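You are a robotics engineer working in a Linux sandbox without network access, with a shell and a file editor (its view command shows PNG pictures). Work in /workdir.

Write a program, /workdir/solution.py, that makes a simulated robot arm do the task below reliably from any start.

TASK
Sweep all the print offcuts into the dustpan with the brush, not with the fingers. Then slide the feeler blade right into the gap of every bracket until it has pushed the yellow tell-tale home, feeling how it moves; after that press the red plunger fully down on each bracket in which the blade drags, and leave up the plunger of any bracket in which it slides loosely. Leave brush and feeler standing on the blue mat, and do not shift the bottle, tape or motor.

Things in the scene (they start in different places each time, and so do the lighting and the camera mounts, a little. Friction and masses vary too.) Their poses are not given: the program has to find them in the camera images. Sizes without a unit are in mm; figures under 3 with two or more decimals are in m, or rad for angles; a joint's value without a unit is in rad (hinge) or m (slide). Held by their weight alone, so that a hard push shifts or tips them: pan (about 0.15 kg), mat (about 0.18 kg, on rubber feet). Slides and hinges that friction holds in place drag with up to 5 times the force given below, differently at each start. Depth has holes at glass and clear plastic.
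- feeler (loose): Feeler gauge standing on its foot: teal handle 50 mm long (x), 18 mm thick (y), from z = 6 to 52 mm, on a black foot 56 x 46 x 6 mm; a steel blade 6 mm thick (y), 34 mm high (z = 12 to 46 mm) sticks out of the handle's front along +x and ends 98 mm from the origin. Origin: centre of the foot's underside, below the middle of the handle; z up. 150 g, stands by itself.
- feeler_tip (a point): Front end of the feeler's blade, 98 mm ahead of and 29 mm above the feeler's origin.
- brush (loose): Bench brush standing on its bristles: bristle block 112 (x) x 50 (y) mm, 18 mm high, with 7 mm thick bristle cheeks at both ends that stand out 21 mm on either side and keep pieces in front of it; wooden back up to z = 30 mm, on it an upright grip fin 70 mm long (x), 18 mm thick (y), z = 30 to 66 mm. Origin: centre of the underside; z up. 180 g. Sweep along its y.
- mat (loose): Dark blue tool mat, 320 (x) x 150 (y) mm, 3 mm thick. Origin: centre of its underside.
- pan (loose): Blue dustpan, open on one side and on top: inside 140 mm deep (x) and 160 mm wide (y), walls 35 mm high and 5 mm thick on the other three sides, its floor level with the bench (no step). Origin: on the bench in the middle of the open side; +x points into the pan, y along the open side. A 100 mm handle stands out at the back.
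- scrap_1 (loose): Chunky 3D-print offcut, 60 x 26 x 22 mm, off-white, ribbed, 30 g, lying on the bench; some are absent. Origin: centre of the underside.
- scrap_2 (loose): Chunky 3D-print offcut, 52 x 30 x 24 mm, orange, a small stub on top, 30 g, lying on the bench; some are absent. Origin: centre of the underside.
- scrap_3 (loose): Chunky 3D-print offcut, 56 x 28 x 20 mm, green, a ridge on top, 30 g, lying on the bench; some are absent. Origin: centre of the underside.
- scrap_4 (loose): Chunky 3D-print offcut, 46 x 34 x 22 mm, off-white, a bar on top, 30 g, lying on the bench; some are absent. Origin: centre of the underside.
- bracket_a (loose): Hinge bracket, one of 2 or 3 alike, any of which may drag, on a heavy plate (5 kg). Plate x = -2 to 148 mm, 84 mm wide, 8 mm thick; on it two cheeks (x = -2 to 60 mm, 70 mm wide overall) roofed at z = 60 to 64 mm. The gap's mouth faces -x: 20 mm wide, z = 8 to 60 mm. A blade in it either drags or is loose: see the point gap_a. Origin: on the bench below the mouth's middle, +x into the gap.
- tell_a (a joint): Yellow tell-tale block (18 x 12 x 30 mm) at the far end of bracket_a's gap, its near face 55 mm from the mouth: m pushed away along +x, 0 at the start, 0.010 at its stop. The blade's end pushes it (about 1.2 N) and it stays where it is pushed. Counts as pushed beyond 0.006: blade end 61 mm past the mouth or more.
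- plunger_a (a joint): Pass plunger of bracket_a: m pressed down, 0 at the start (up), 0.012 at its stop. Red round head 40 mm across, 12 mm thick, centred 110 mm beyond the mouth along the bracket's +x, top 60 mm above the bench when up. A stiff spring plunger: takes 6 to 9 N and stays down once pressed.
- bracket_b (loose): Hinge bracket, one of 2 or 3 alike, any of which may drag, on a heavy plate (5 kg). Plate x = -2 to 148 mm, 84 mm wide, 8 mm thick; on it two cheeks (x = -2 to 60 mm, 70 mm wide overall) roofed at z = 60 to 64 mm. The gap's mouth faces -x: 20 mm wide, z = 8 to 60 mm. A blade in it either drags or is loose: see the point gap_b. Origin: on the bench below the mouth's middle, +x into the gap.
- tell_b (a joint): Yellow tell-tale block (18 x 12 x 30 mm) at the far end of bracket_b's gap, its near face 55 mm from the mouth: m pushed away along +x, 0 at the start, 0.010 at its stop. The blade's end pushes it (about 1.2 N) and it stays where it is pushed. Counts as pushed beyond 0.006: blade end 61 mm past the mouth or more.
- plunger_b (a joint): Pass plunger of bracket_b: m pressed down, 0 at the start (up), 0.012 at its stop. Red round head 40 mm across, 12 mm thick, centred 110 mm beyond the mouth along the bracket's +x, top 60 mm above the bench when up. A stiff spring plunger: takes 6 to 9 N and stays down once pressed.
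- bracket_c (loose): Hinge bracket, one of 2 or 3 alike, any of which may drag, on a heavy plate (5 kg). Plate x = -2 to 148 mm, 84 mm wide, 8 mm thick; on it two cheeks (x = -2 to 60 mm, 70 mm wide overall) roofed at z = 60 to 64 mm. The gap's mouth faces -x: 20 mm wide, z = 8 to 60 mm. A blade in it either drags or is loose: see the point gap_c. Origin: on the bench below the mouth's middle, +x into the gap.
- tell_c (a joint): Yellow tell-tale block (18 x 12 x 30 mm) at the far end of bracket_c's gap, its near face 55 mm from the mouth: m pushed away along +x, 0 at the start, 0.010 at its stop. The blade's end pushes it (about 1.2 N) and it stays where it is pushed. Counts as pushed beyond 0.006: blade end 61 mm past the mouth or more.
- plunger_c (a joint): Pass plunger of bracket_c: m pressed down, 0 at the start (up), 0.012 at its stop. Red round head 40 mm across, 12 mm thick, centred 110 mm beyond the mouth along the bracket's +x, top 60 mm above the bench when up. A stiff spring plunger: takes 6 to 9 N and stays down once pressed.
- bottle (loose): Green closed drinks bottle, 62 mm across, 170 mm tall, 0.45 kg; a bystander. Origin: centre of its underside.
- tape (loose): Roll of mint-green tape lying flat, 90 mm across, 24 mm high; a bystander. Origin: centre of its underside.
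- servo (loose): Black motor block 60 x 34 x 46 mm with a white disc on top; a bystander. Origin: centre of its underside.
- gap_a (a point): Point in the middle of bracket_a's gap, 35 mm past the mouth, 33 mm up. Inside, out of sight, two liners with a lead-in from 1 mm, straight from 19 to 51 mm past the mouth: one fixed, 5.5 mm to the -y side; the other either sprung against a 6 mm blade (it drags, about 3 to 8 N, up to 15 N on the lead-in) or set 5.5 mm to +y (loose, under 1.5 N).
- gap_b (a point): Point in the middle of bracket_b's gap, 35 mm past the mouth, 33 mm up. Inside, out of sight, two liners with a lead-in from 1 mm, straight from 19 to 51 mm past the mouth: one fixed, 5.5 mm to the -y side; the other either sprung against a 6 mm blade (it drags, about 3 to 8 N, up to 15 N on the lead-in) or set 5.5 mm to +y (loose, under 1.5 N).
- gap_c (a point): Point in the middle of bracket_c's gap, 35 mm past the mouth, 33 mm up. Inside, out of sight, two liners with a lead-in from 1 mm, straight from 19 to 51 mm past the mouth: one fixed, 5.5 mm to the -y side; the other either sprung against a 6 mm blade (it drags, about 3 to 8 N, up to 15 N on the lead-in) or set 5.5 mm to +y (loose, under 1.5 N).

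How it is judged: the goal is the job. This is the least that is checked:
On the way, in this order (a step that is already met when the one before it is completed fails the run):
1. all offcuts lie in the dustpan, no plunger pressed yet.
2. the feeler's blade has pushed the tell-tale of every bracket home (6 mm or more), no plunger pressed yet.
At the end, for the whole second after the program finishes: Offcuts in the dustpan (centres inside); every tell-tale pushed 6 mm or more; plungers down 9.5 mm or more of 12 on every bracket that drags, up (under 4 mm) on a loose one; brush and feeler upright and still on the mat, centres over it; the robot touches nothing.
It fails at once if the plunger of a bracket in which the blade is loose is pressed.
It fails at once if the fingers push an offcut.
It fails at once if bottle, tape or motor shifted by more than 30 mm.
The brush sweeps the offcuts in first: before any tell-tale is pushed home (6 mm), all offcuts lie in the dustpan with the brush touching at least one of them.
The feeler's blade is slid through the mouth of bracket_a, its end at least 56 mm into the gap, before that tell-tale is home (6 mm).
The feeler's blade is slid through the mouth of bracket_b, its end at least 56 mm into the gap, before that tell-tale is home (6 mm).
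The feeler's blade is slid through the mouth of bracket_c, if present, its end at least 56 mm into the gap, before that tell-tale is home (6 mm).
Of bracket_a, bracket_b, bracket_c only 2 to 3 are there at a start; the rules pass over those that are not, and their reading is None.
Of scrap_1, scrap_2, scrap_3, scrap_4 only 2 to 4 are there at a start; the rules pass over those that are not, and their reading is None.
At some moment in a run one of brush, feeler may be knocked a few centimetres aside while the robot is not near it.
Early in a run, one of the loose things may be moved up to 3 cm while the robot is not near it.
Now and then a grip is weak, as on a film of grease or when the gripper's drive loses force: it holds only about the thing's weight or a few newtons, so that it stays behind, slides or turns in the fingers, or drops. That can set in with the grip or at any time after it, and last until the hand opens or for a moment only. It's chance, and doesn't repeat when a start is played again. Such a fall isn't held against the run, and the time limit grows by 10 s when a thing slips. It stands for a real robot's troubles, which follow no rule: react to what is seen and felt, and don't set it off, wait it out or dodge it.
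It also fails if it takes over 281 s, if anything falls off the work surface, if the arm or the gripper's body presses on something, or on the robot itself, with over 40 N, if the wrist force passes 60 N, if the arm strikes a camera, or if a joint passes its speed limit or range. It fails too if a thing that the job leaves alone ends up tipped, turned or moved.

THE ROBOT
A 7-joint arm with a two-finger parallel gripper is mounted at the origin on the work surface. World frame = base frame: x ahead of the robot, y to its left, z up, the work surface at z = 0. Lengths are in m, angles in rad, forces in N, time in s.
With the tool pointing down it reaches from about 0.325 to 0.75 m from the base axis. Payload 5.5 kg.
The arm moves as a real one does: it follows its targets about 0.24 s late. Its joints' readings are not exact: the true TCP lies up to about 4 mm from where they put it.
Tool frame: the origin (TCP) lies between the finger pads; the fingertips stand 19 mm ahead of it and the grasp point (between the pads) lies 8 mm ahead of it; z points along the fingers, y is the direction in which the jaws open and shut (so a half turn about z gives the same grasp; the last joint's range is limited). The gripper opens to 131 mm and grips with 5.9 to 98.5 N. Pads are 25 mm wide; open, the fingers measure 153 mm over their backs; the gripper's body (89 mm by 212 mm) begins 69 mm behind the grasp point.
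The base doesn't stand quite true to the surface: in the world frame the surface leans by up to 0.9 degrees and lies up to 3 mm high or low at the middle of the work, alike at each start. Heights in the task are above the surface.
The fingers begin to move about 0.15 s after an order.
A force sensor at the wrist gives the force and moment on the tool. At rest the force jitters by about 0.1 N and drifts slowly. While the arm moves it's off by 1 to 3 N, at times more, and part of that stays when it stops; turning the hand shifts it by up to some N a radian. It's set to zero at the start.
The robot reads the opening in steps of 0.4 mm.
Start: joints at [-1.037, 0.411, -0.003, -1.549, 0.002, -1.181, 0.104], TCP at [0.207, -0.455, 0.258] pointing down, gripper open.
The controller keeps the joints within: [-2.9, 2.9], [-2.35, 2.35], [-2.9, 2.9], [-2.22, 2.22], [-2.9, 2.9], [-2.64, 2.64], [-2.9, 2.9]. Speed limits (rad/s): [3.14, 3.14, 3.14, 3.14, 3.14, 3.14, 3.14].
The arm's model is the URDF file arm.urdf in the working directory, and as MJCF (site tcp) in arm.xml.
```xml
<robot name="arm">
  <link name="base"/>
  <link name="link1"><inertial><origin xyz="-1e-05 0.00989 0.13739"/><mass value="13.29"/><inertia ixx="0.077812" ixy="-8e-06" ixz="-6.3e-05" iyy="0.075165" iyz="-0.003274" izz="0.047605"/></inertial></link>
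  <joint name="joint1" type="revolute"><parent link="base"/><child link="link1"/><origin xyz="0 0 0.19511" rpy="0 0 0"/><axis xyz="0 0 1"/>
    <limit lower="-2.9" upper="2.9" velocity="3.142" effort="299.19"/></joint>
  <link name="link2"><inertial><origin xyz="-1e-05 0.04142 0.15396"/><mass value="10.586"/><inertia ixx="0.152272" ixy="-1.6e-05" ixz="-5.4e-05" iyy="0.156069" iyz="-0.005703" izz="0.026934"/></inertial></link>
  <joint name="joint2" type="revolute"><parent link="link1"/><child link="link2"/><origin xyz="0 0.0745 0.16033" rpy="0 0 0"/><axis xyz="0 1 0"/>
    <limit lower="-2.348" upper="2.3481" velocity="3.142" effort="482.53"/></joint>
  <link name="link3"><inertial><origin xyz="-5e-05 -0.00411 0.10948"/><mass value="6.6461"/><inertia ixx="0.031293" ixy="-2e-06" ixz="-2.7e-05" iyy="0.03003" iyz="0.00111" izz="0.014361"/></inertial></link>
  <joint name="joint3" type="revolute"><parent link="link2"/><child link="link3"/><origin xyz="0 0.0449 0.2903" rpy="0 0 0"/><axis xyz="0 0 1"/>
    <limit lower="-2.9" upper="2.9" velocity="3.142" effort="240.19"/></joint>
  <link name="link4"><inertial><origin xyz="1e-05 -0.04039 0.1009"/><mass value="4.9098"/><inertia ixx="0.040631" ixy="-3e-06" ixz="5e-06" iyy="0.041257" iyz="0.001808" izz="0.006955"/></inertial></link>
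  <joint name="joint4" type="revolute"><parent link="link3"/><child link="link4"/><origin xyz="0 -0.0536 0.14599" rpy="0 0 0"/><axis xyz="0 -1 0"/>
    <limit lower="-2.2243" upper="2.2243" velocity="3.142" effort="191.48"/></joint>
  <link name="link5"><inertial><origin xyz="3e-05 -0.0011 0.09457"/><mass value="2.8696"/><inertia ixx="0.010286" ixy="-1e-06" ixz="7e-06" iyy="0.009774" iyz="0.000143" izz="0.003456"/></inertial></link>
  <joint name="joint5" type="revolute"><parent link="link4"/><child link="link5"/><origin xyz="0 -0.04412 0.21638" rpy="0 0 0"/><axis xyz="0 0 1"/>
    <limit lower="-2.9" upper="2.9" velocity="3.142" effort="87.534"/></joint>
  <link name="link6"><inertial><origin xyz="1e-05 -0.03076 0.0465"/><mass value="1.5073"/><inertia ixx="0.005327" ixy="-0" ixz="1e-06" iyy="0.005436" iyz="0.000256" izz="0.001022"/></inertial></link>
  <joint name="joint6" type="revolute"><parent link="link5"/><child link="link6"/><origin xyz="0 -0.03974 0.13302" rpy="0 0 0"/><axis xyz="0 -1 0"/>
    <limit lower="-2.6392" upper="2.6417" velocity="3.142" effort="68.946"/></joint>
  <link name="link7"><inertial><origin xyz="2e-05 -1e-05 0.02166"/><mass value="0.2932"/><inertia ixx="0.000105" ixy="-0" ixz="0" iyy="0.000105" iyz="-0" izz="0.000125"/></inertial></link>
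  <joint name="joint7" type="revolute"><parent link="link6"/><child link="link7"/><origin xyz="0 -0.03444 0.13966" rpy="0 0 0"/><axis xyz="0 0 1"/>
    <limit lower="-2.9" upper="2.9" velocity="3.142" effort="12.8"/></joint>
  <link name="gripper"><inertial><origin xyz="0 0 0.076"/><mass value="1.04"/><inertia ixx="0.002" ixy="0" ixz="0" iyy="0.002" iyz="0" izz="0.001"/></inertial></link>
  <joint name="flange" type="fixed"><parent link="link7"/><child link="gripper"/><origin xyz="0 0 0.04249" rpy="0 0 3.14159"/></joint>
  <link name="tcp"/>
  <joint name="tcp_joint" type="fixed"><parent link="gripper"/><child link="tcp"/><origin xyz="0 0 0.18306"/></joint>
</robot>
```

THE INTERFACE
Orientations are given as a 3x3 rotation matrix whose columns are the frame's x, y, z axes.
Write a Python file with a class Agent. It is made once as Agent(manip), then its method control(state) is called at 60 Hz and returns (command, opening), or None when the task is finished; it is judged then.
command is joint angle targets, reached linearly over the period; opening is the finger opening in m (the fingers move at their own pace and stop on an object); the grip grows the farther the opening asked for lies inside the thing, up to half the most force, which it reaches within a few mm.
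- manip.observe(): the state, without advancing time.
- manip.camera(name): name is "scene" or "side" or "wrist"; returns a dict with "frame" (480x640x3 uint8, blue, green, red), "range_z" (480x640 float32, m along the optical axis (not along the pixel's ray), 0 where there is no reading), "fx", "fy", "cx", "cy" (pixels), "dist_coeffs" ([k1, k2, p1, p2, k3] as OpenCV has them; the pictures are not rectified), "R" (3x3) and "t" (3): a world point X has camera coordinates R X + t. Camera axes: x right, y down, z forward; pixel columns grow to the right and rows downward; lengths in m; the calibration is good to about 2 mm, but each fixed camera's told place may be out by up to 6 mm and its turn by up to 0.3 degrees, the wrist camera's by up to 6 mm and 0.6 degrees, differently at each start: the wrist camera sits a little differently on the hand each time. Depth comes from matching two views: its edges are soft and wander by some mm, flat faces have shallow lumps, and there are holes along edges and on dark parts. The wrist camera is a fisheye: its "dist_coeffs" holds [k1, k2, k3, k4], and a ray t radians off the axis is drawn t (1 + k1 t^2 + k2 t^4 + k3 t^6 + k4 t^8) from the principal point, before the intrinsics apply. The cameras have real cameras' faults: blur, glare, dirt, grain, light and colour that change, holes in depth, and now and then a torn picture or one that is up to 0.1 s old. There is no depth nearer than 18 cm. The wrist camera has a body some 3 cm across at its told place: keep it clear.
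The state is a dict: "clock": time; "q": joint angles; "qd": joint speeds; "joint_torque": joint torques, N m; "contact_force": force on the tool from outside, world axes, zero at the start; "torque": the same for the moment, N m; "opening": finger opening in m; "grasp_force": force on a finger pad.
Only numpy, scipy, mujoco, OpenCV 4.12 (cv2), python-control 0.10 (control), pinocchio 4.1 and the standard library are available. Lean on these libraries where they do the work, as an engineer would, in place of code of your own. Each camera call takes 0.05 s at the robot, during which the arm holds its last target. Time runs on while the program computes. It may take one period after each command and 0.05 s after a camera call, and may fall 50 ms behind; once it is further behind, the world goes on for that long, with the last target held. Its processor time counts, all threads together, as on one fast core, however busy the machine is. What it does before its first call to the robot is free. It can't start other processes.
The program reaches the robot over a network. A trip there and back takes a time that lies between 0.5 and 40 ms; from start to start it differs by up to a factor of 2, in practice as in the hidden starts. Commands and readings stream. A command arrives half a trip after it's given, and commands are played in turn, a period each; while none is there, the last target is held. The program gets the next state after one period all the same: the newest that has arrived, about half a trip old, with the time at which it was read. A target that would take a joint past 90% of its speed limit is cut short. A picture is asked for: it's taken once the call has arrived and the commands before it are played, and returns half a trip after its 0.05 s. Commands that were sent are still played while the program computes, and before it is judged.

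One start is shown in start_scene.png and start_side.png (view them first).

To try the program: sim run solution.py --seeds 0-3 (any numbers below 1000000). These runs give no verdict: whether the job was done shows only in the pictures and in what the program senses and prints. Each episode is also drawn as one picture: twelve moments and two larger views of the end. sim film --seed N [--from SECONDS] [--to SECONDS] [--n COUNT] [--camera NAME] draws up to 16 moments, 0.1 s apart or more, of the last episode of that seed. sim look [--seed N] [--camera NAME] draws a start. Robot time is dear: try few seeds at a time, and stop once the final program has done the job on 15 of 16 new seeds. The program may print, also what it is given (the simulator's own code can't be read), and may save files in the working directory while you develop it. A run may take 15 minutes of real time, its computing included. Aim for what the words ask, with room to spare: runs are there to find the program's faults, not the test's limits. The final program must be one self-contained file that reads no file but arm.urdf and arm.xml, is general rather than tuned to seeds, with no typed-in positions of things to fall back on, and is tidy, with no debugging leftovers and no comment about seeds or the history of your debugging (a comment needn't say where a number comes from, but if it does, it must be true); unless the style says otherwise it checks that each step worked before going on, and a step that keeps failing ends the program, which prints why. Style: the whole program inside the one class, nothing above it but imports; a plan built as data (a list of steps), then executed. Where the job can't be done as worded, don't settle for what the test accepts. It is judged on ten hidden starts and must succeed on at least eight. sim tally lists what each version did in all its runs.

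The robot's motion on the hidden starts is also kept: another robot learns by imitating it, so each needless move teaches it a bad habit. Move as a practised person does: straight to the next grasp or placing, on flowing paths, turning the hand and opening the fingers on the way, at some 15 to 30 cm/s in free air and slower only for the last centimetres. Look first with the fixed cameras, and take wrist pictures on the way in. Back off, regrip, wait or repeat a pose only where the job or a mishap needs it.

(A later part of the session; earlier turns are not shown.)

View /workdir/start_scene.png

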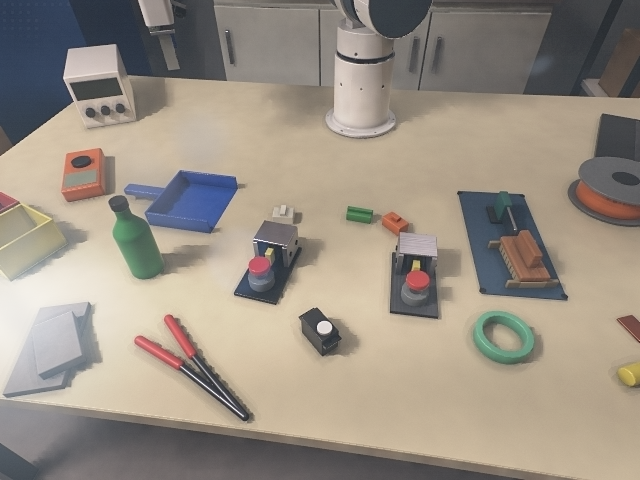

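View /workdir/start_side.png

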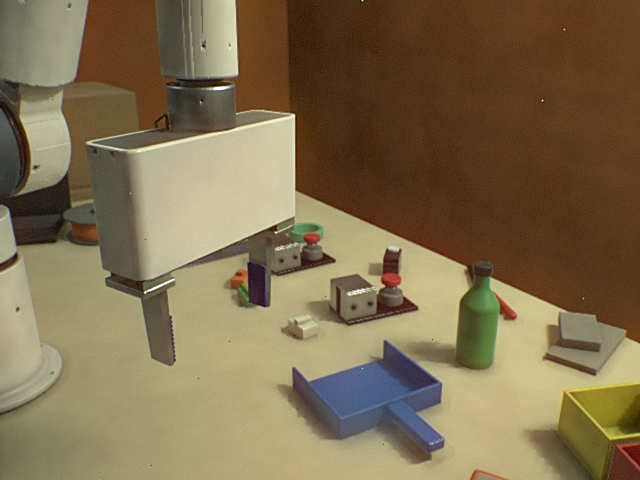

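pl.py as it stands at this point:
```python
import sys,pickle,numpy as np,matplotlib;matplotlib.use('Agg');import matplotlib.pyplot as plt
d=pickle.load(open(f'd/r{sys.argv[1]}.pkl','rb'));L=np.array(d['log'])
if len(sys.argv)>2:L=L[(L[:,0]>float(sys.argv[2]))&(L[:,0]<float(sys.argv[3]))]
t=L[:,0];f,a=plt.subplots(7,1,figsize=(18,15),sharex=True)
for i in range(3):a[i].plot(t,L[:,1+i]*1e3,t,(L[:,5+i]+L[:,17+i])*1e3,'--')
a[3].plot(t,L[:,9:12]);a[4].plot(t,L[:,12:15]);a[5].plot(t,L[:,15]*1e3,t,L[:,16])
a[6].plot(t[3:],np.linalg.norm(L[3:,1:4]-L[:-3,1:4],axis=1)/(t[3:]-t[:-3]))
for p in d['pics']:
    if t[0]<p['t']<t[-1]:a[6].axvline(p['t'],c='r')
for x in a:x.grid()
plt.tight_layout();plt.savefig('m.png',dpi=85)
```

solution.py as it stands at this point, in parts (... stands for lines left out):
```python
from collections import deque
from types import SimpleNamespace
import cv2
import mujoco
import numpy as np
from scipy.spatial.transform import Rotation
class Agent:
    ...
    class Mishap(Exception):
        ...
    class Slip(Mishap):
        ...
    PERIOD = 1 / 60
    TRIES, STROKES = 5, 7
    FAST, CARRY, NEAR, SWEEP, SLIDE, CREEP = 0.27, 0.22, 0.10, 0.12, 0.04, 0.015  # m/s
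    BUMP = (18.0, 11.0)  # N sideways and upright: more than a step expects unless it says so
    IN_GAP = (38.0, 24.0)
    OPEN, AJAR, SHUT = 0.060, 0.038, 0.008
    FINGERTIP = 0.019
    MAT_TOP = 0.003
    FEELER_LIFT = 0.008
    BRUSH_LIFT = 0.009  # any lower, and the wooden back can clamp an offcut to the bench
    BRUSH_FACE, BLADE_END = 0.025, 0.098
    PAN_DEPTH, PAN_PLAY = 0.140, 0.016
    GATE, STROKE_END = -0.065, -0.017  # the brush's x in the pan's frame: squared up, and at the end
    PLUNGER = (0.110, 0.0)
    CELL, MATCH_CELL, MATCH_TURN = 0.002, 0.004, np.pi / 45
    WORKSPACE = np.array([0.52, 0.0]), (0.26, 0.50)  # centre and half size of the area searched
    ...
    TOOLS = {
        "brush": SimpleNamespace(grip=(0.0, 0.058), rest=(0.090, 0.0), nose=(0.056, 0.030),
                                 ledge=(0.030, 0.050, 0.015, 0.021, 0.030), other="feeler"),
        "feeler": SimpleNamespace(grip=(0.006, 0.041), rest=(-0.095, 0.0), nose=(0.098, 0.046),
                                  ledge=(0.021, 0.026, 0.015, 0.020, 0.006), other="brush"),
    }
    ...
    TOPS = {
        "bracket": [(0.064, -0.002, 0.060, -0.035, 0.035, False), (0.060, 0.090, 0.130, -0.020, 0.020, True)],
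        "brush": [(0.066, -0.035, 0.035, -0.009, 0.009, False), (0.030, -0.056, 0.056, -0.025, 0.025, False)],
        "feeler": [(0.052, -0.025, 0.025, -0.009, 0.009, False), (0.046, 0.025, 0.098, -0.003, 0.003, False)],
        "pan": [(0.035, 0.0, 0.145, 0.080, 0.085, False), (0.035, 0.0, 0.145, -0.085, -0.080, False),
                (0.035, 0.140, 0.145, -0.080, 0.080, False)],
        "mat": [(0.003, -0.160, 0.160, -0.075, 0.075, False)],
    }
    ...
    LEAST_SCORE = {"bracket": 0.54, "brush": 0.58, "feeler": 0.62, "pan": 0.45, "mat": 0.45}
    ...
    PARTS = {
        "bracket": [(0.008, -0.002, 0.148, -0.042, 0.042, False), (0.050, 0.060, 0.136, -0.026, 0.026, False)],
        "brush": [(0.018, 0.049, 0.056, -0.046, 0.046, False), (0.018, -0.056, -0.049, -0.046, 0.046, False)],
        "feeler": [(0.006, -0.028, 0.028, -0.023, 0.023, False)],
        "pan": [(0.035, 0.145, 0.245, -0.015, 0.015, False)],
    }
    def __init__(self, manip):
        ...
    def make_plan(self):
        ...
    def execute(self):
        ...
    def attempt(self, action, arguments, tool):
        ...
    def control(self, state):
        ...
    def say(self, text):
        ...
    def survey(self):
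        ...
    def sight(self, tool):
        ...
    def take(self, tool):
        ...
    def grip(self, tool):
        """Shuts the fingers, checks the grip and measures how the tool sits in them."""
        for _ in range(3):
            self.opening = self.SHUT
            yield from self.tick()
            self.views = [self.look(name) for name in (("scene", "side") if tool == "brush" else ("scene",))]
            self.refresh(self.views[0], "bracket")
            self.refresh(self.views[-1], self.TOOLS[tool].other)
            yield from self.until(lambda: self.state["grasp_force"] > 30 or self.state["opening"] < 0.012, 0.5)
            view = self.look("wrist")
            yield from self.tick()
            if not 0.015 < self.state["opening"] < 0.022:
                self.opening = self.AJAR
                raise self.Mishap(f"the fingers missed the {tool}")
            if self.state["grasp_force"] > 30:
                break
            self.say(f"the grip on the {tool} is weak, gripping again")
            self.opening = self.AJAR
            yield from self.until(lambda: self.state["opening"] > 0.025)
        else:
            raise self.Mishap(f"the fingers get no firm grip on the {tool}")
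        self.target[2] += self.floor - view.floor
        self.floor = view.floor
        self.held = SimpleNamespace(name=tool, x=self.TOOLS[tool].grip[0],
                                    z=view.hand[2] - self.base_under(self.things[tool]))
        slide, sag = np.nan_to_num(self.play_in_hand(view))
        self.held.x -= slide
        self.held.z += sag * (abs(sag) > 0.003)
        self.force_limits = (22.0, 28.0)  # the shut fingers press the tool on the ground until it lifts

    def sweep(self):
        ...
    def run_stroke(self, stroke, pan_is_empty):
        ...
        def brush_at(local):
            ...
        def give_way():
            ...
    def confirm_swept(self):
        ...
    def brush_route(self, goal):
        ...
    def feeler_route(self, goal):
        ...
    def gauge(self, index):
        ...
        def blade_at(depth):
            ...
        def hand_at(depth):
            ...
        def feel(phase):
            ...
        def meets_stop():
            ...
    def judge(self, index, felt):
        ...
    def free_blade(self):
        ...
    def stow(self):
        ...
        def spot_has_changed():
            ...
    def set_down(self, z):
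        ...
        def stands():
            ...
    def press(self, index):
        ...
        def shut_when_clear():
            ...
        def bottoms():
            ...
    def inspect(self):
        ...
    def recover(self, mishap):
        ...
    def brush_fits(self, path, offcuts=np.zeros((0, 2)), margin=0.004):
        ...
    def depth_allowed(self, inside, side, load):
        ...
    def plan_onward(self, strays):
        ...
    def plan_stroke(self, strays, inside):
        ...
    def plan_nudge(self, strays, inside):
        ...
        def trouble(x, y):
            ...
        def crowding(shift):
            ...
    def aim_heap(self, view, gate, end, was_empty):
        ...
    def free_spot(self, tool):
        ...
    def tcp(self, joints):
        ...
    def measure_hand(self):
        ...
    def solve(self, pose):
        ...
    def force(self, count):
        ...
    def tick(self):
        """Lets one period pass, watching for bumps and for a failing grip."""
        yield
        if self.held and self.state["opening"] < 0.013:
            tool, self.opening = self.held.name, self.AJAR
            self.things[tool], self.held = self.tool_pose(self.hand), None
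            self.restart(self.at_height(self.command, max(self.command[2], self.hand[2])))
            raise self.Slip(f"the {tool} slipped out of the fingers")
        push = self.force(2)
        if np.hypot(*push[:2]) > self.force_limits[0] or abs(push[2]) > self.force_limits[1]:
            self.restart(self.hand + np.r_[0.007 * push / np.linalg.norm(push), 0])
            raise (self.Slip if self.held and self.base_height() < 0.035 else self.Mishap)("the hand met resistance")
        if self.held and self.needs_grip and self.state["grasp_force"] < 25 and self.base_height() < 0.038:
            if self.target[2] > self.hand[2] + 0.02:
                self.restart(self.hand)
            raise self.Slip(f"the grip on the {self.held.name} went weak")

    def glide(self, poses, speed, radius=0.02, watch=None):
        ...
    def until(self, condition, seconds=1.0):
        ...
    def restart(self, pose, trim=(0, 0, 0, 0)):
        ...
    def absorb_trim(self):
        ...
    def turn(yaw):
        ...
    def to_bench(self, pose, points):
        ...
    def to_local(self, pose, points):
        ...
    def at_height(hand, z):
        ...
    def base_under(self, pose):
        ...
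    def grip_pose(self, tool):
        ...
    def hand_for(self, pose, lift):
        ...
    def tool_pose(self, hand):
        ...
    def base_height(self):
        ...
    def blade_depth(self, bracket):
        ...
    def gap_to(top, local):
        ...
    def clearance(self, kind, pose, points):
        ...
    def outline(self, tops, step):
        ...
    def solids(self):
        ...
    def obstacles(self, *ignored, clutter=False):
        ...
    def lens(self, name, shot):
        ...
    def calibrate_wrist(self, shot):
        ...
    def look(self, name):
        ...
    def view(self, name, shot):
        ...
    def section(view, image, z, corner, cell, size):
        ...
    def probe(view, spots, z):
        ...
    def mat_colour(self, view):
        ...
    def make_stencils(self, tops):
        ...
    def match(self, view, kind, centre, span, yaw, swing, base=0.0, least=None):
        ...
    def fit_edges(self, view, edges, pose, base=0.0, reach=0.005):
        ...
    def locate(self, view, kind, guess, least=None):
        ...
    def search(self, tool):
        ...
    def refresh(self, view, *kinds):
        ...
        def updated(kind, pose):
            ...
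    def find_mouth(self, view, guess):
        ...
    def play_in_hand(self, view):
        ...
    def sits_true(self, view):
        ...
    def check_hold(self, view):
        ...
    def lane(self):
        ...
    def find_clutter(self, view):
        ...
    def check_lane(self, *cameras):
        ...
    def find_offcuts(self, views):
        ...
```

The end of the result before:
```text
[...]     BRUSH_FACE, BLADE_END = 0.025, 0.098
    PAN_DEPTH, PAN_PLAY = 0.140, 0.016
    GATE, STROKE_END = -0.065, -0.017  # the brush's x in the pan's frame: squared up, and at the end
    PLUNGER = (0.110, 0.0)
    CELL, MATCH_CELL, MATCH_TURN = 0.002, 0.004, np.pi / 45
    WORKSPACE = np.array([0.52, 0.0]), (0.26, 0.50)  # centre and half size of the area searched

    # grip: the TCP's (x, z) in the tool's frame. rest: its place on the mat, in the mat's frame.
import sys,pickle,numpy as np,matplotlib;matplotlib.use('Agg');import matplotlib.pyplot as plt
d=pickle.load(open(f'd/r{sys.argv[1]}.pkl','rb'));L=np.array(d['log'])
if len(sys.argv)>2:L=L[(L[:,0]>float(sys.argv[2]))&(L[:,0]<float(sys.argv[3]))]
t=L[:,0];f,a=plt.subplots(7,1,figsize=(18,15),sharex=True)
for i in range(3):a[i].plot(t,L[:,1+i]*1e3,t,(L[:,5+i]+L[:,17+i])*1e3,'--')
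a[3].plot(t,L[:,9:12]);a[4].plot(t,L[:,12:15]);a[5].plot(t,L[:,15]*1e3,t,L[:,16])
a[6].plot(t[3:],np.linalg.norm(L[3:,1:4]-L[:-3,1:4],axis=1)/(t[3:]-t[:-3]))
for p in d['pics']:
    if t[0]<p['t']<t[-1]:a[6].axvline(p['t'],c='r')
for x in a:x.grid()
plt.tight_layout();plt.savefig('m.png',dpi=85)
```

```bash
cd /workdir && cat inj_tail.py
```

```text

_B2=Agent
class Agent(_B2):
    def __init__(s,m): super().__init__(m); s._f=list(FAULTS); s._on=None; s._step=''
    def attempt(s,a,args,t):
        s._step=a+''.join(map(str,args)); return (yield from super().attempt(a,args,t))
    def control(s,st):
        if s._on and s._on[2] and s.held and st['clock']<s._on[0]+.45: st=dict(st,grasp_force=49.)
        r=super().control(st)
        if r is None: return r
        if s._f and s.held and not (s._on and st['clock']<s._on[0]+.5) and eval(s._f[0][0],{'s':s,'np':np}):
            c,dur,op,hide=s._f.pop(0); s._on=(st['clock']+dur,op,hide); s.say(f'>>> INJECT {c} {dur}')
        if s._on and st['clock']<s._on[0] and s.held: return r[0],s._on[1]
        return r
```

```bash
cd /workdir && grep -h "^FAULTS" inj_*.py; sed -n '/def recover/,/# ----/p;/def set_down/,/def press/p' solution.py; sim tally | tail -25
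```

```text
FAULTS=[("s._step==\"gauge0\" and s.hand[2]>.051 and s.hand[1]<.29",.15,.0185,1),("s._step==\"gauge1\" and s.blade_depth(s.brackets[1])>.015 and abs(s.hand[1]-s.brackets[1][1])<.02",.4,.0185,1),("s._step==\"stow\" and s.hand[1]>0",.15,.0185,1)]
FAULTS=[("s._step==\"sweep\" and s.hand[2]>.14 and s.hand[1]<.29",.3,.022,0),("s._step==\"gauge0\" and s.blade_depth(s.brackets[0])>.025 and abs(s.hand[1]-s.brackets[0][1])<.02",.5,.0185,0),("s._step==\"gauge1\" and s.blade_depth(s.brackets[1])>.062",1.2,.0185,1)]
FAULTS=[("s._step==\"sweep\" and s.hand[1]<.05",.15,.0185,1),("s._step==\"gauge1\" and s.hand[1]<.1",.15,.0185,1)]
    def set_down(self, z):
        """Lowers the tool until it stands, or the hand is at height z, and lets go."""
        self.force_limits, self.needs_grip = (35.0, 45.0), False

        def stands():
            return self.force(2)[2] > 5

        if not (yield from self.glide([self.at_height(self.target, z)], 0.025, watch=stands)):
            yield from self.until(lambda: stands() or self.hand[2] < z + 0.0015)
        if stands():
            self.restart(self.hand + [0, 0, 0.001, 0])
        tool, self.opening = self.held.name, self.AJAR
        self.things[tool], self.held = self.tool_pose(self.hand), None
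        yield from self.tick()
        if tool == "brush":
            self.views = [self.look("scene"), self.look("side")]
        yield from self.until(lambda: self.state["opening"] > 0.0185)

    def press(self, index):
    def recover(self, mishap):
        """Lets the force of a bump die down, and lets go of a tool that is badly held."""
        self.force_limits, self.needs_grip = (np.inf, np.inf), False
        self.absorb_trim()
        yield from self.until(lambda: np.linalg.norm(self.force(3)) < 10)
        if self.held and isinstance(mishap, self.Slip):
            yield from self.set_down(self.held.z + self.base_under(self.target))

    # ---------------------------------------------------------------------------- stroke planning
versions 1-9: 26 runs
version 10, dev.py: 3 runs, on seeds 0,12-13; peak wrist force 58 N, highest fall 1 mm, largest shift of a thing to be left alone 0 mm
version 11, dev.py: 2 runs, on seeds 12-13; peak wrist force 26 N, highest fall 0 mm, largest shift of a thing to be left alone 4 mm
version 12, dev.py: 2 runs, on seeds 3-4; peak wrist force 27 N, highest fall 0 mm, largest shift of a thing to be left alone 0 mm
version 13, inj_7.py: 1 runs, on seeds 7; peak wrist force 39 N, highest fall 69 mm, largest shift of a thing to be left alone 0 mm
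version 14, inj_4.py: 1 runs, on seeds 4; peak wrist force 62 N, highest fall 44 mm, largest shift of a thing to be left alone 0 mm
version 15, inj_4.py: 1 runs, on seeds 4; peak wrist force 21 N, highest fall 0 mm, largest shift of a thing to be left alone 0 mm
version 16, inj_8.py: 1 runs, on seeds 8; peak wrist force 27 N, highest fall 0 mm, largest shift of a thing to be left alone 0 mm
version 17, inj_4.py: 1 runs, on seeds 4; peak wrist force 32 N, highest fall 5 mm, largest shift of a thing to be left alone 0 mm
version 18, solution.py: 4 runs, on seeds 100-103; peak wrist force 27 N, highest fall 0 mm, largest shift of a thing to be left alone 0 mm
version 19, dev.py: 1 runs, on seeds 101; peak wrist force 26 N, highest fall 0 mm, largest shift of a thing to be left alone 0 mm
version 20, dev.py: 1 runs, on seeds 101; peak wrist force 26 N, highest fall 0 mm, largest shift of a thing to be left alone 0 mm
version 21, solution.py as it stands: 8 runs, on seeds 200-207; peak wrist force 50 N, highest fall 21 mm, largest shift of a thing to be left alone 0 mm
```

```bash
cd /workdir && cat > inj_tail2.py <<'P'

_B2=Agent
class Agent(_B2):
    def __init__(s,m): super().__init__(m); s._f=list(FAULTS); s._on=None; s._step=''
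    def make_plan(s): return super().make_plan()[:NSTEPS]
    def attempt(s,a,args,t):
        s._step=a+''.join(map(str,args)); return (yield from super().attempt(a,args,t))
    def control(s,st):
        if s._on and s.held and s._on[0]<st['clock']<s._on[0]+s._on[1]: st=dict(st,grasp_force=3.)
        r=super().control(st)
        if r is None: return r
        if s._f and s.held and not (s._on and st['clock']<s._on[0]+2) and eval(s._f[0][0],{'s':s,'np':np}):
            c,dur,slide=s._f.pop(0); s._on=(st['clock']+(.15 if slide else 0),dur,st['clock']+slide); s.say(f'>>> INJECT {c}')
        if s._on and st['clock']<s._on[2] and s.held: return r[0],.0185
        return r
P
cat > inj2.sh <<'P'
#!/bin/bash
(cat solution.py dev_tail.py; echo "FAULTS=$2"; echo "NSTEPS=$3"; cat inj_tail2.py) > inj_$1.py
sim run inj_$1.py --seeds $1 > o$1.txt 2>&1
p=$(grep -o 'pid [0-9]*' o$1.txt | cut -c5-); [ -n "$p" ] && mv d/run_$p.pkl d/r$1.pkl
grep -v "locate s\|offcuts \[\|aim \[" o$1.txt
P
chmod +x inj2.sh; ./inj2.sh 204 '[("s.hand[2]>.075",1.,0),("s.hand[1]<.25 and s.target[2]<.125",.3,.15)]' 1; python3 pl.py 204 5 17
```

View /workdir/m.png

```text
seed 204: ran (19.26 s, 0.23 s of it while the program computed)
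  peaks (forces smoothed over 0.04 s; joint_speed as a share of its limit): {'wrist_N': 7.51, 'joint_speed': 0.27}
  printed:
       0.0 s  found 3 brackets
       4.3 s     locate wrist brush [-4.7  4.1 12.7]
       5.8 s     play brush [ 1.5 -0.4] x=0.0 z=59.4 floor -4.7/-4.7
       5.8 s     stroke [[-0.335, -0.014, 0.05], [-0.065, 0.0, 0.012], [-0.017, 0.0, 0.0]]
       6.3 s  >>> INJECT s.hand[2]>.075
       6.3 s  sweep: the grip on the brush went weak
       7.3 s     locate wrist brush [-7.7 -4.8  7.8]
       8.8 s     play brush [ 0.5 -0.3] x=0.0 z=58.1 floor -4.7/-4.7
       8.8 s     stroke [[-0.333, -0.007, 0.025], [-0.065, 0.0, 0.006], [-0.017, 0.0, 0.0]]
      10.7 s  >>> INJECT s.hand[1]<.25 and s.target[2]<.125
      10.9 s     play brush [-0.5 -0.7] x=-0.5 z=58.1 floor -4.3/-4.7
      11.0 s  sweep: the grip on the brush went weak
      11.2 s  sweep: the brush slipped out of the fingers
      11.8 s     locate wrist brush [-4.1 -1.9 60.7]
      13.3 s     play brush [0.5 0. ] x=0.0 z=57.7 floor -4.2/-4.2
      13.3 s     stroke [[-0.344, -0.005, 0.089], [-0.065, -0.005, 0.022], [-0.017, -0.005, 0.0]]
      17.6 s  job done
    pid 17098
seed 204 drawn, picture: /workdir/pics/film_53_204.png
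1 run
```

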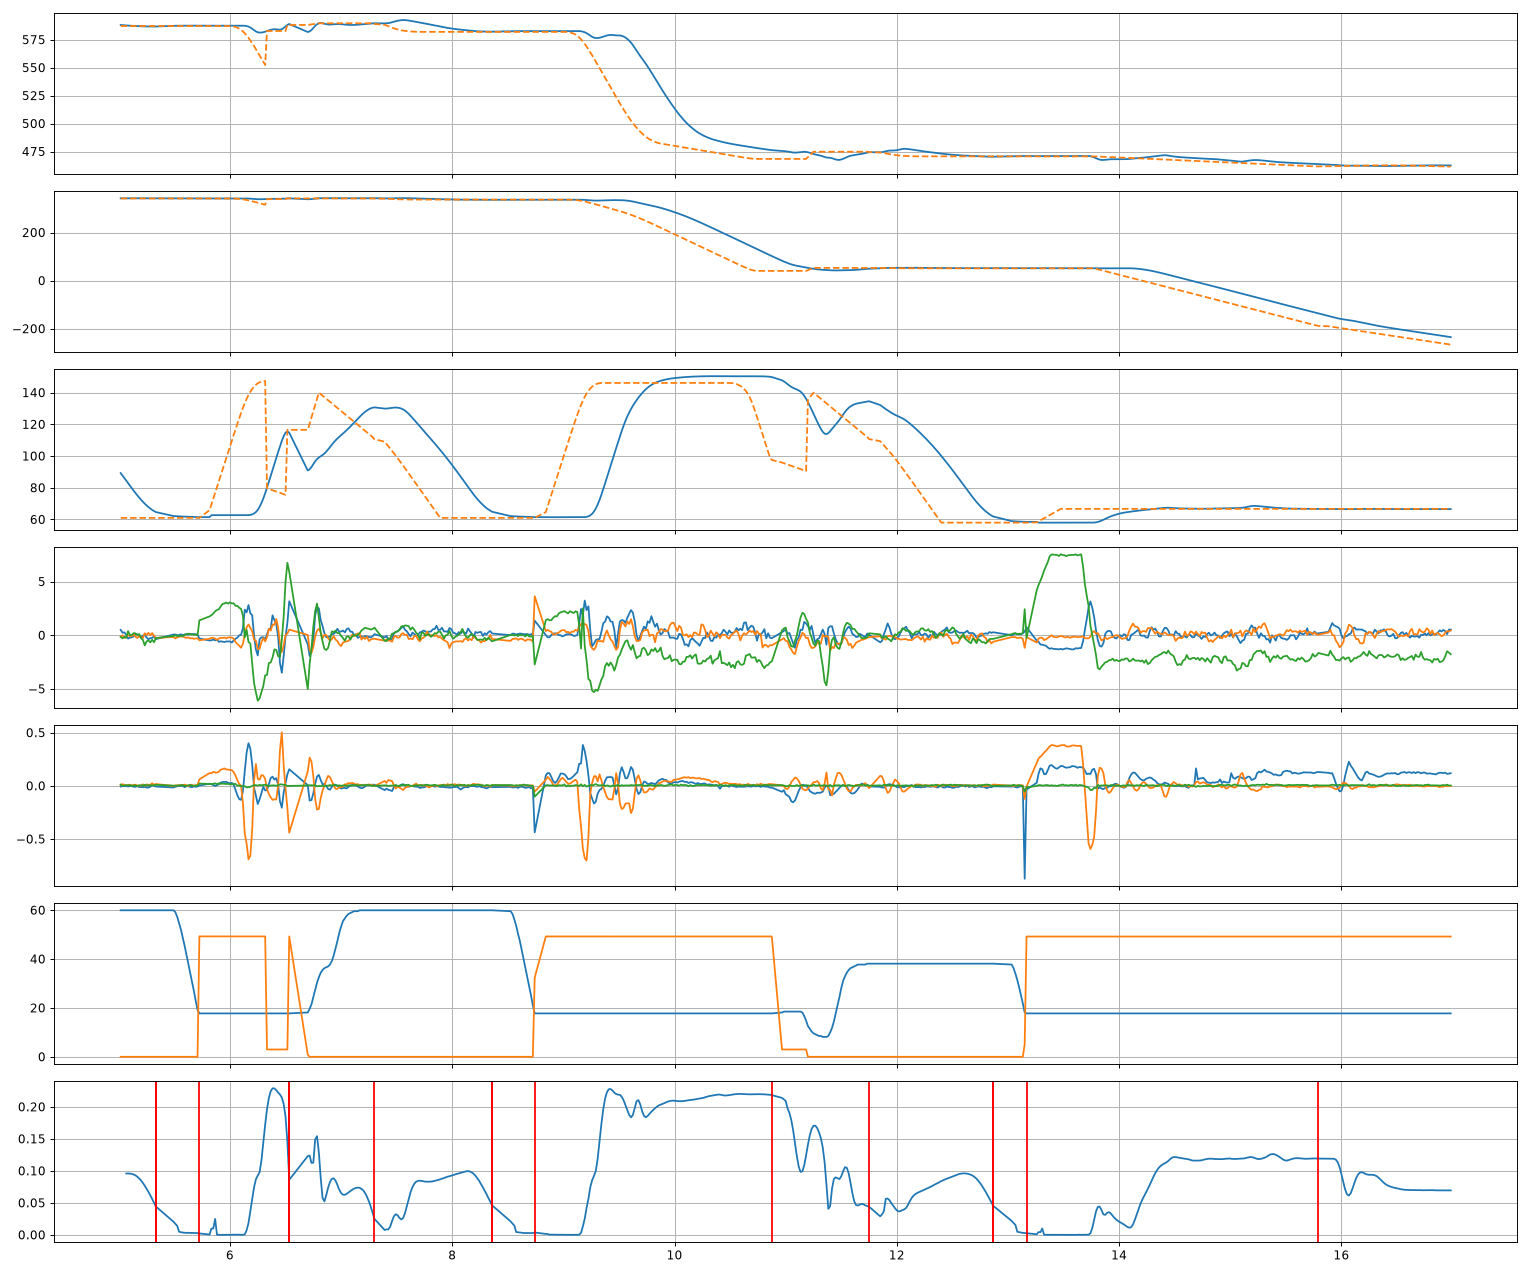

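```bash
cd /workdir && python3 - <<'P'
exec(open('ed.py').read())
rep('''            if self.target[2] > self.hand[2] + 0.02:
                self.restart(self.hand)
''','''            self.restart(self.command)
''')
rep('''        """Lets the force of a bump die down, and lets go of a tool that is badly held."""''',
'''        """Comes to rest, so that no jolt is taken for a touch, and puts down a tool that is badly held."""''')
rep('''        yield from self.until(lambda: np.linalg.norm(self.force(3)) < 10)
        if self.held and isinstance(mishap, self.Slip):
''','''        yield from self.until(lambda: np.linalg.norm(self.force(3)) < 10)
        if self.held and isinstance(mishap, self.Slip):
            yield from self.until(lambda: np.linalg.norm((self.hand - self.target)[:3]) < 0.006
                                  and np.abs(self.state["qd"]).max() < 0.04)
''')
rep('''        self.held.x -= slide
''','''        self.held.x -= slide if abs(slide) > 0.003 else slide / 2  # a small reading is partly noise
''')
save()
P
./inj2.sh 204 '[("s.hand[2]>.075",1.,0),("s.hand[1]<.25 and s.target[2]<.11",.3,.09),("s._step==\"gauge0\" and s.hand[1]<.25",.3,.12)]' 4; python3 pl.py 204 5 22
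```

View /workdir/m.png

```text
seed 204: ran (18.79 s, 0.23 s of it while the program computed)
  peaks (forces smoothed over 0.04 s; joint_speed as a share of its limit): {'wrist_N': 10.54, 'joint_speed': 0.27}
  printed:
       0.0 s  found 3 brackets
       4.3 s     locate wrist brush [-4.6  3.9 17.6]
       5.8 s     play brush [ 1.5 -0.3] x=0.0 z=59.4 floor -4.7/-4.7
       5.8 s     stroke [[-0.335, -0.007, 0.025], [-0.065, 0.0, 0.006], [-0.017, 0.0, 0.0]]
       6.3 s  >>> INJECT s.hand[2]>.075
       6.3 s  sweep: the grip on the brush went weak
       9.4 s     locate wrist brush [11.9 -2.6 32.6]
      10.9 s  sweep: the fingers missed the brush
      11.7 s     locate wrist brush [ 0.9 -1.7 24.4]
      13.0 s  sweep: the fingers missed the brush
      13.8 s     locate wrist brush [ -0.1  -0.8 -27.8]
      15.2 s  sweep: the fingers missed the brush
      16.0 s     locate wrist brush [ 0.  -0.4 19.6]
      17.4 s  sweep: the fingers missed the brush
      17.4 s  giving up, 'sweep' failed 5 times, lastly because the fingers missed the brush
    pid 18664
seed 204 drawn, picture: /workdir/pics/film_54_204.png
1 run
```

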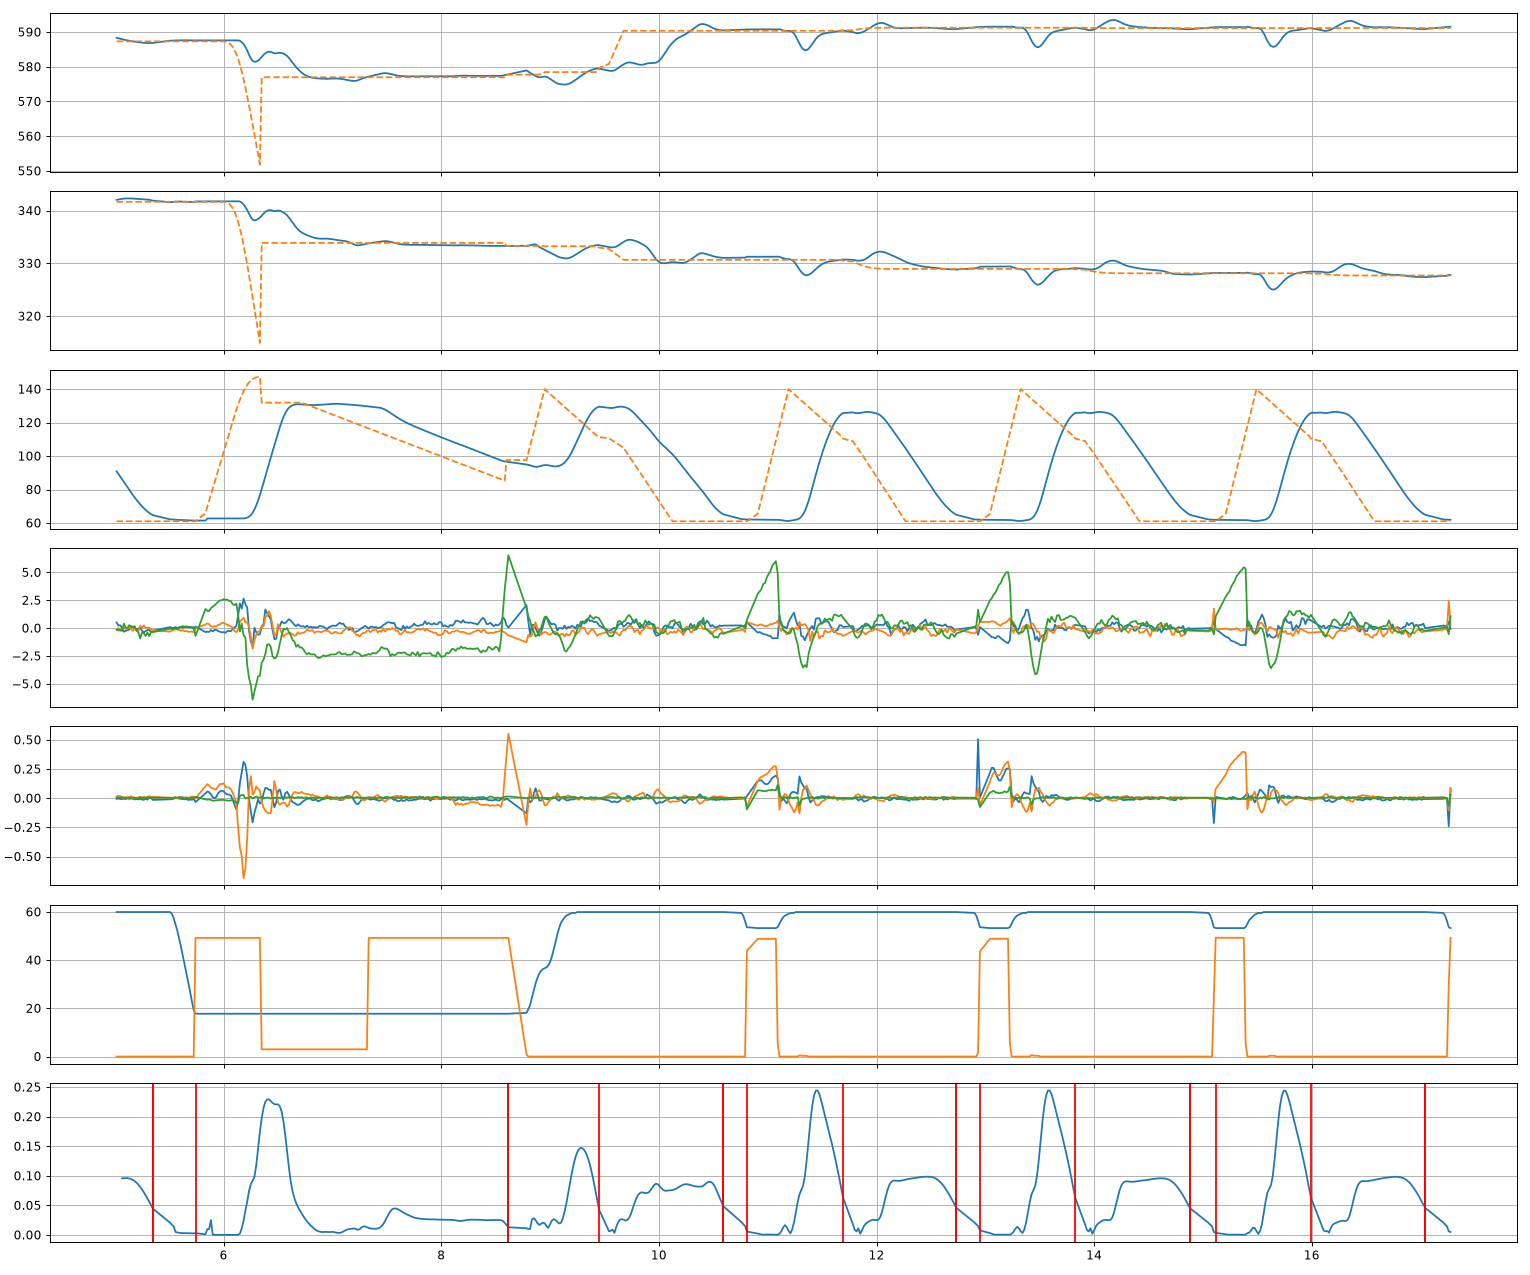

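```bash
cd /workdir && sim film --seed 204 --from 5.5 --to 11 --n 8 --camera side; sim film --seed 204 --from 5.5 --to 11 --n 8 --camera wrist; python3 - <<'P'
import cv2,glob,os,numpy as np
fs=sorted(glob.glob('/workdir/pics/part_*_204.png'),key=os.path.getmtime)
im=cv2.imread(fs[-2]);print(im.shape);w=cv2.imread(fs[-1]);t=[]
H,W=im.shape[0]//2,im.shape[1]//4
for k in range(8):
    y,x=k//4*H,k%4*W
    c=cv2.resize(im[y+H*60//225:y+H*135//225,x+W*50//300:x+W*150//300],(W,H),interpolation=cv2.INTER_CUBIC);c[:14,:80]=im[y:y+14,x:x+80];t.append(c)
cv2.imwrite('/workdir/m.png',np.vstack([np.hstack(t[i:i+4]) for i in range(0,8,4)]+[w]))
P
```

View /workdir/m.png

```text
picture: /workdir/pics/part_9_204.png
picture: /workdir/pics/part_10_204.png
(900, 1200, 3)
```

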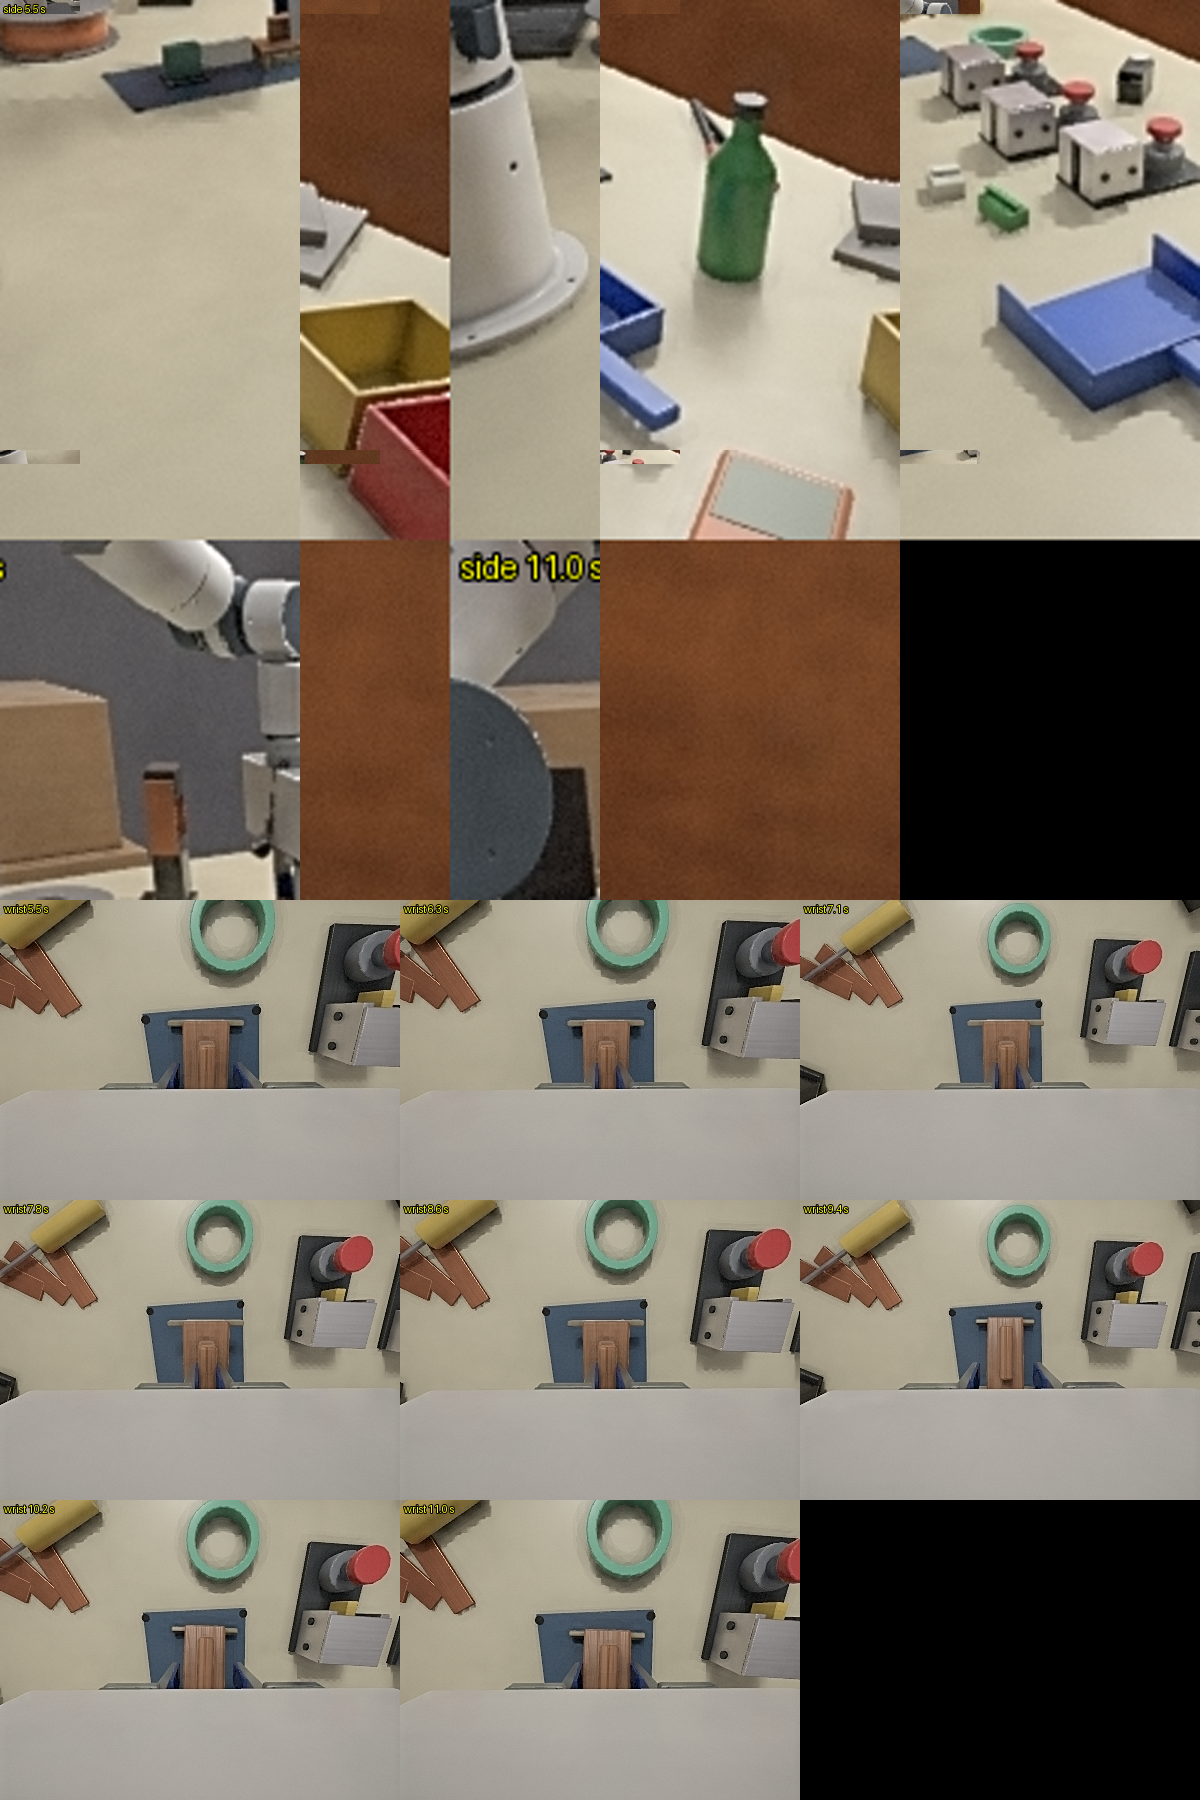

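```bash
cd /workdir && cat t3.py | head -40; cat > t10.py <<'P'
import pickle,cv2,numpy as np,io,contextlib,sys
from solution import Agent
for seed in sys.argv[1:]:
    d=pickle.load(open(f'd/r{seed}.pkl','rb'))
    for p in d['pics']:
        c=p['shot'];c['frame']=cv2.imdecode(c['frame'],1);c['range_z']=cv2.imdecode(c['range_z'],-1).astype(np.float32)/1e4
    first={p['name']:p['shot'] for p in d['pics'][:3]}
    class M:
        def camera(s,n):return first[n]
    A=Agent(M());A.state=dict(q=d['pics'][0]['q'],opening=d['log'][0][15],clock=0)
    with contextlib.redirect_stdout(io.StringIO()):list(A.survey())
    L=d['log']
    for p in d['pics'][3:]:
        i=np.searchsorted(L[:,0],p['t']).clip(0,len(L)-1)
        if p['name']!='wrist' or L[i,15]<.03:continue
        v=A.view('wrist',p['shot']);g=np.r_[v.hand[:2],v.hand[3]]
        if v.hand[2]<.1:continue
        pose=A.locate(v,'brush',g,.3)
        if pose is None or np.linalg.norm((pose-g)[:2])>.04:continue
        base=A.base_under(pose);out=[]
        for x in(-.045,-.03,-.015,0,.015,.03,.045):
            sp=np.array([[x+a,y] for a in(-.004,0,.004) for y in(-.02,-.018,-.016,.016,.018,.02)])
            h,n=A.probe(v,A.to_bench(pose,sp),base+.03);ok=np.isfinite(h)
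            out.append(f'{(np.median(h[ok])-base-.03)*1e3 if ok.any() else np.nan:5.1f}/{ok.sum():2d}')
        print(seed,round(p['t'],1),round(v.hand[2],3),(v.eye-v.hand[:3]).round(3),*out)
P
python3 t10.py 204 101 7 1 2 3 4 12 13
```

```text
from solution import *
from util import *
import time
def boot(d):
    class M:
        def camera(_,n): return d[n][0]
    A=Agent(M());A.state=d['st'];A.hand=A.measure_hand();A.joints=A.state['q']
    for _ in A.survey():pass
    return A
def draw(A,strays,inside,stroke=None):
    im=np.full((300,560,3),255,np.uint8)
    def pts(P,c):
        for p in P: cv2.circle(im,(int((p[1]+.55)*540),int((p[0]-.27)*540)),0,c,-1)
    pts(A.obstacles(),(0,0,0));pts(A.clutter,(0,0,255));pan=A.things['pan']
    pts(A.to_bench(A.things['mat'],A.outline(A.TOPS['mat'],.003)[:,:2]),(255,0,0))
    for s in strays:pts(A.to_bench(pan,s),(0,160,0))
    pts(A.to_bench(pan,inside),(200,0,200))
    if stroke:
        for p in stroke.path:pts(A.to_bench(np.r_[A.to_bench(pan,p[:2]),p[2]+pan[2]+np.pi/2],A.rims['brush']),(0,140,255))
    return im
if __name__=='__main__':
  o=[]
  for s in range(16):
    d=pickle.load(open(f'd/s{s}.pkl','rb'));t=time.process_time();A=boot(d);t1=time.process_time()
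    st,ins=A.find_offcuts([A.view('scene',d['scene'][1]),A.view('side',d['side'][1])]);t2=time.process_time();k=A.plan_stroke(st,ins);t3=time.process_time();A.refresh(A.view('scene',d['scene'][1]));t4=time.process_time()
    print(s,np.diff([t,t1,t2,t3,t4]).round(2),(A.shifts['scene']*1e3).round(1),(A.shifts['side']*1e3).round(1),A.things['mat'].round(3),[len(x)*4 for x in st],len(ins))
    o.append(draw(A,st,ins,k))
  sheet(o,3,'m.png')
204 4.3 0.131 [ 0.07  -0.001  0.165]   0.2/18   0.3/18   0.5/18   0.3/18   0.3/18   0.3/18   0.4/18
204 9.4 0.129 [0.069 0.001 0.165]  26.8/18  22.6/18  18.8/18  13.8/18   9.3/18   4.7/18  -0.5/18
204 11.7 0.126 [0.07  0.003 0.165]  25.9/18  22.0/18  17.9/18  13.3/18   8.9/18   4.0/18  -5.7/18
204 13.8 0.126 [0.07  0.005 0.165]  26.1/18  22.2/18  17.8/18  13.5/18   8.9/18   4.1/18  -3.1/18
204 16.0 0.126 [0.07  0.003 0.165]  26.4/18  22.1/18  17.7/18  13.3/18   8.9/18   4.2/18  -3.6/18
101 4.3 0.129 [0.072 0.004 0.161]   0.4/18   0.4/18   0.5/18   0.5/18   0.5/18   0.6/18   0.6/18
7 4.2 0.13 [0.069 0.003 0.161]   0.3/18   0.4/18   0.3/18   0.1/18   0.3/18   0.5/18   0.6/18
7 7.0 0.126 [0.069 0.006 0.161]   0.5/18   0.3/18   0.3/18   0.3/18   0.4/18   0.3/18   0.3/18
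7 10.8 0.131 [0.068 0.008 0.161]   1.6/15   2.0/18   1.8/18   2.1/18   2.0/18   2.3/18   1.8/18
7 11.6 0.131 [0.068 0.007 0.161]   2.0/18   1.7/18   1.8/18   1.9/18   1.9/18   1.9/18   1.9/18
1 4.4 0.134 [0.071 0.01  0.162]   0.7/18   0.6/18   0.3/18   0.5/18   0.5/17   0.6/18   0.5/18
2 4.2 0.137 [ 0.074 -0.005  0.164]   0.7/18   0.7/18   0.5/18   0.5/18   0.6/18   0.3/18   0.7/18
2 14.0 0.129 [0.073 0.004 0.164]  -0.4/18  -0.2/18  -0.2/18  -0.0/18  -0.1/18   0.1/18   0.1/18
3 4.2 0.13 [0.068 0.006 0.16 ]   0.5/18   0.2/15   0.2/17   0.5/15   0.2/16   0.4/18   0.5/18
3 9.4 0.128 [0.067 0.009 0.16 ]   4.7/17   4.7/18   4.7/18   2.5/17   2.6/17   3.5/18   3.3/18
4 4.3 0.128 [0.068 0.007 0.166]   0.3/18   0.2/18   0.3/18   0.3/18   0.3/18   0.4/18   0.3/18
12 4.3 0.134 [0.067 0.012 0.159]   0.5/18   0.2/18   0.4/18   0.4/18   0.5/18   0.4/18   0.4/18
12 41.6 0.136 [0.067 0.005 0.159]   0.4/18   0.2/18   0.4/16   0.5/18   0.4/18   0.4/18   0.5/18
13 4.4 0.134 [0.071 0.004 0.16 ]   0.6/18   0.7/18   0.4/18   0.6/18   0.5/18   0.8/18   0.6/18
```

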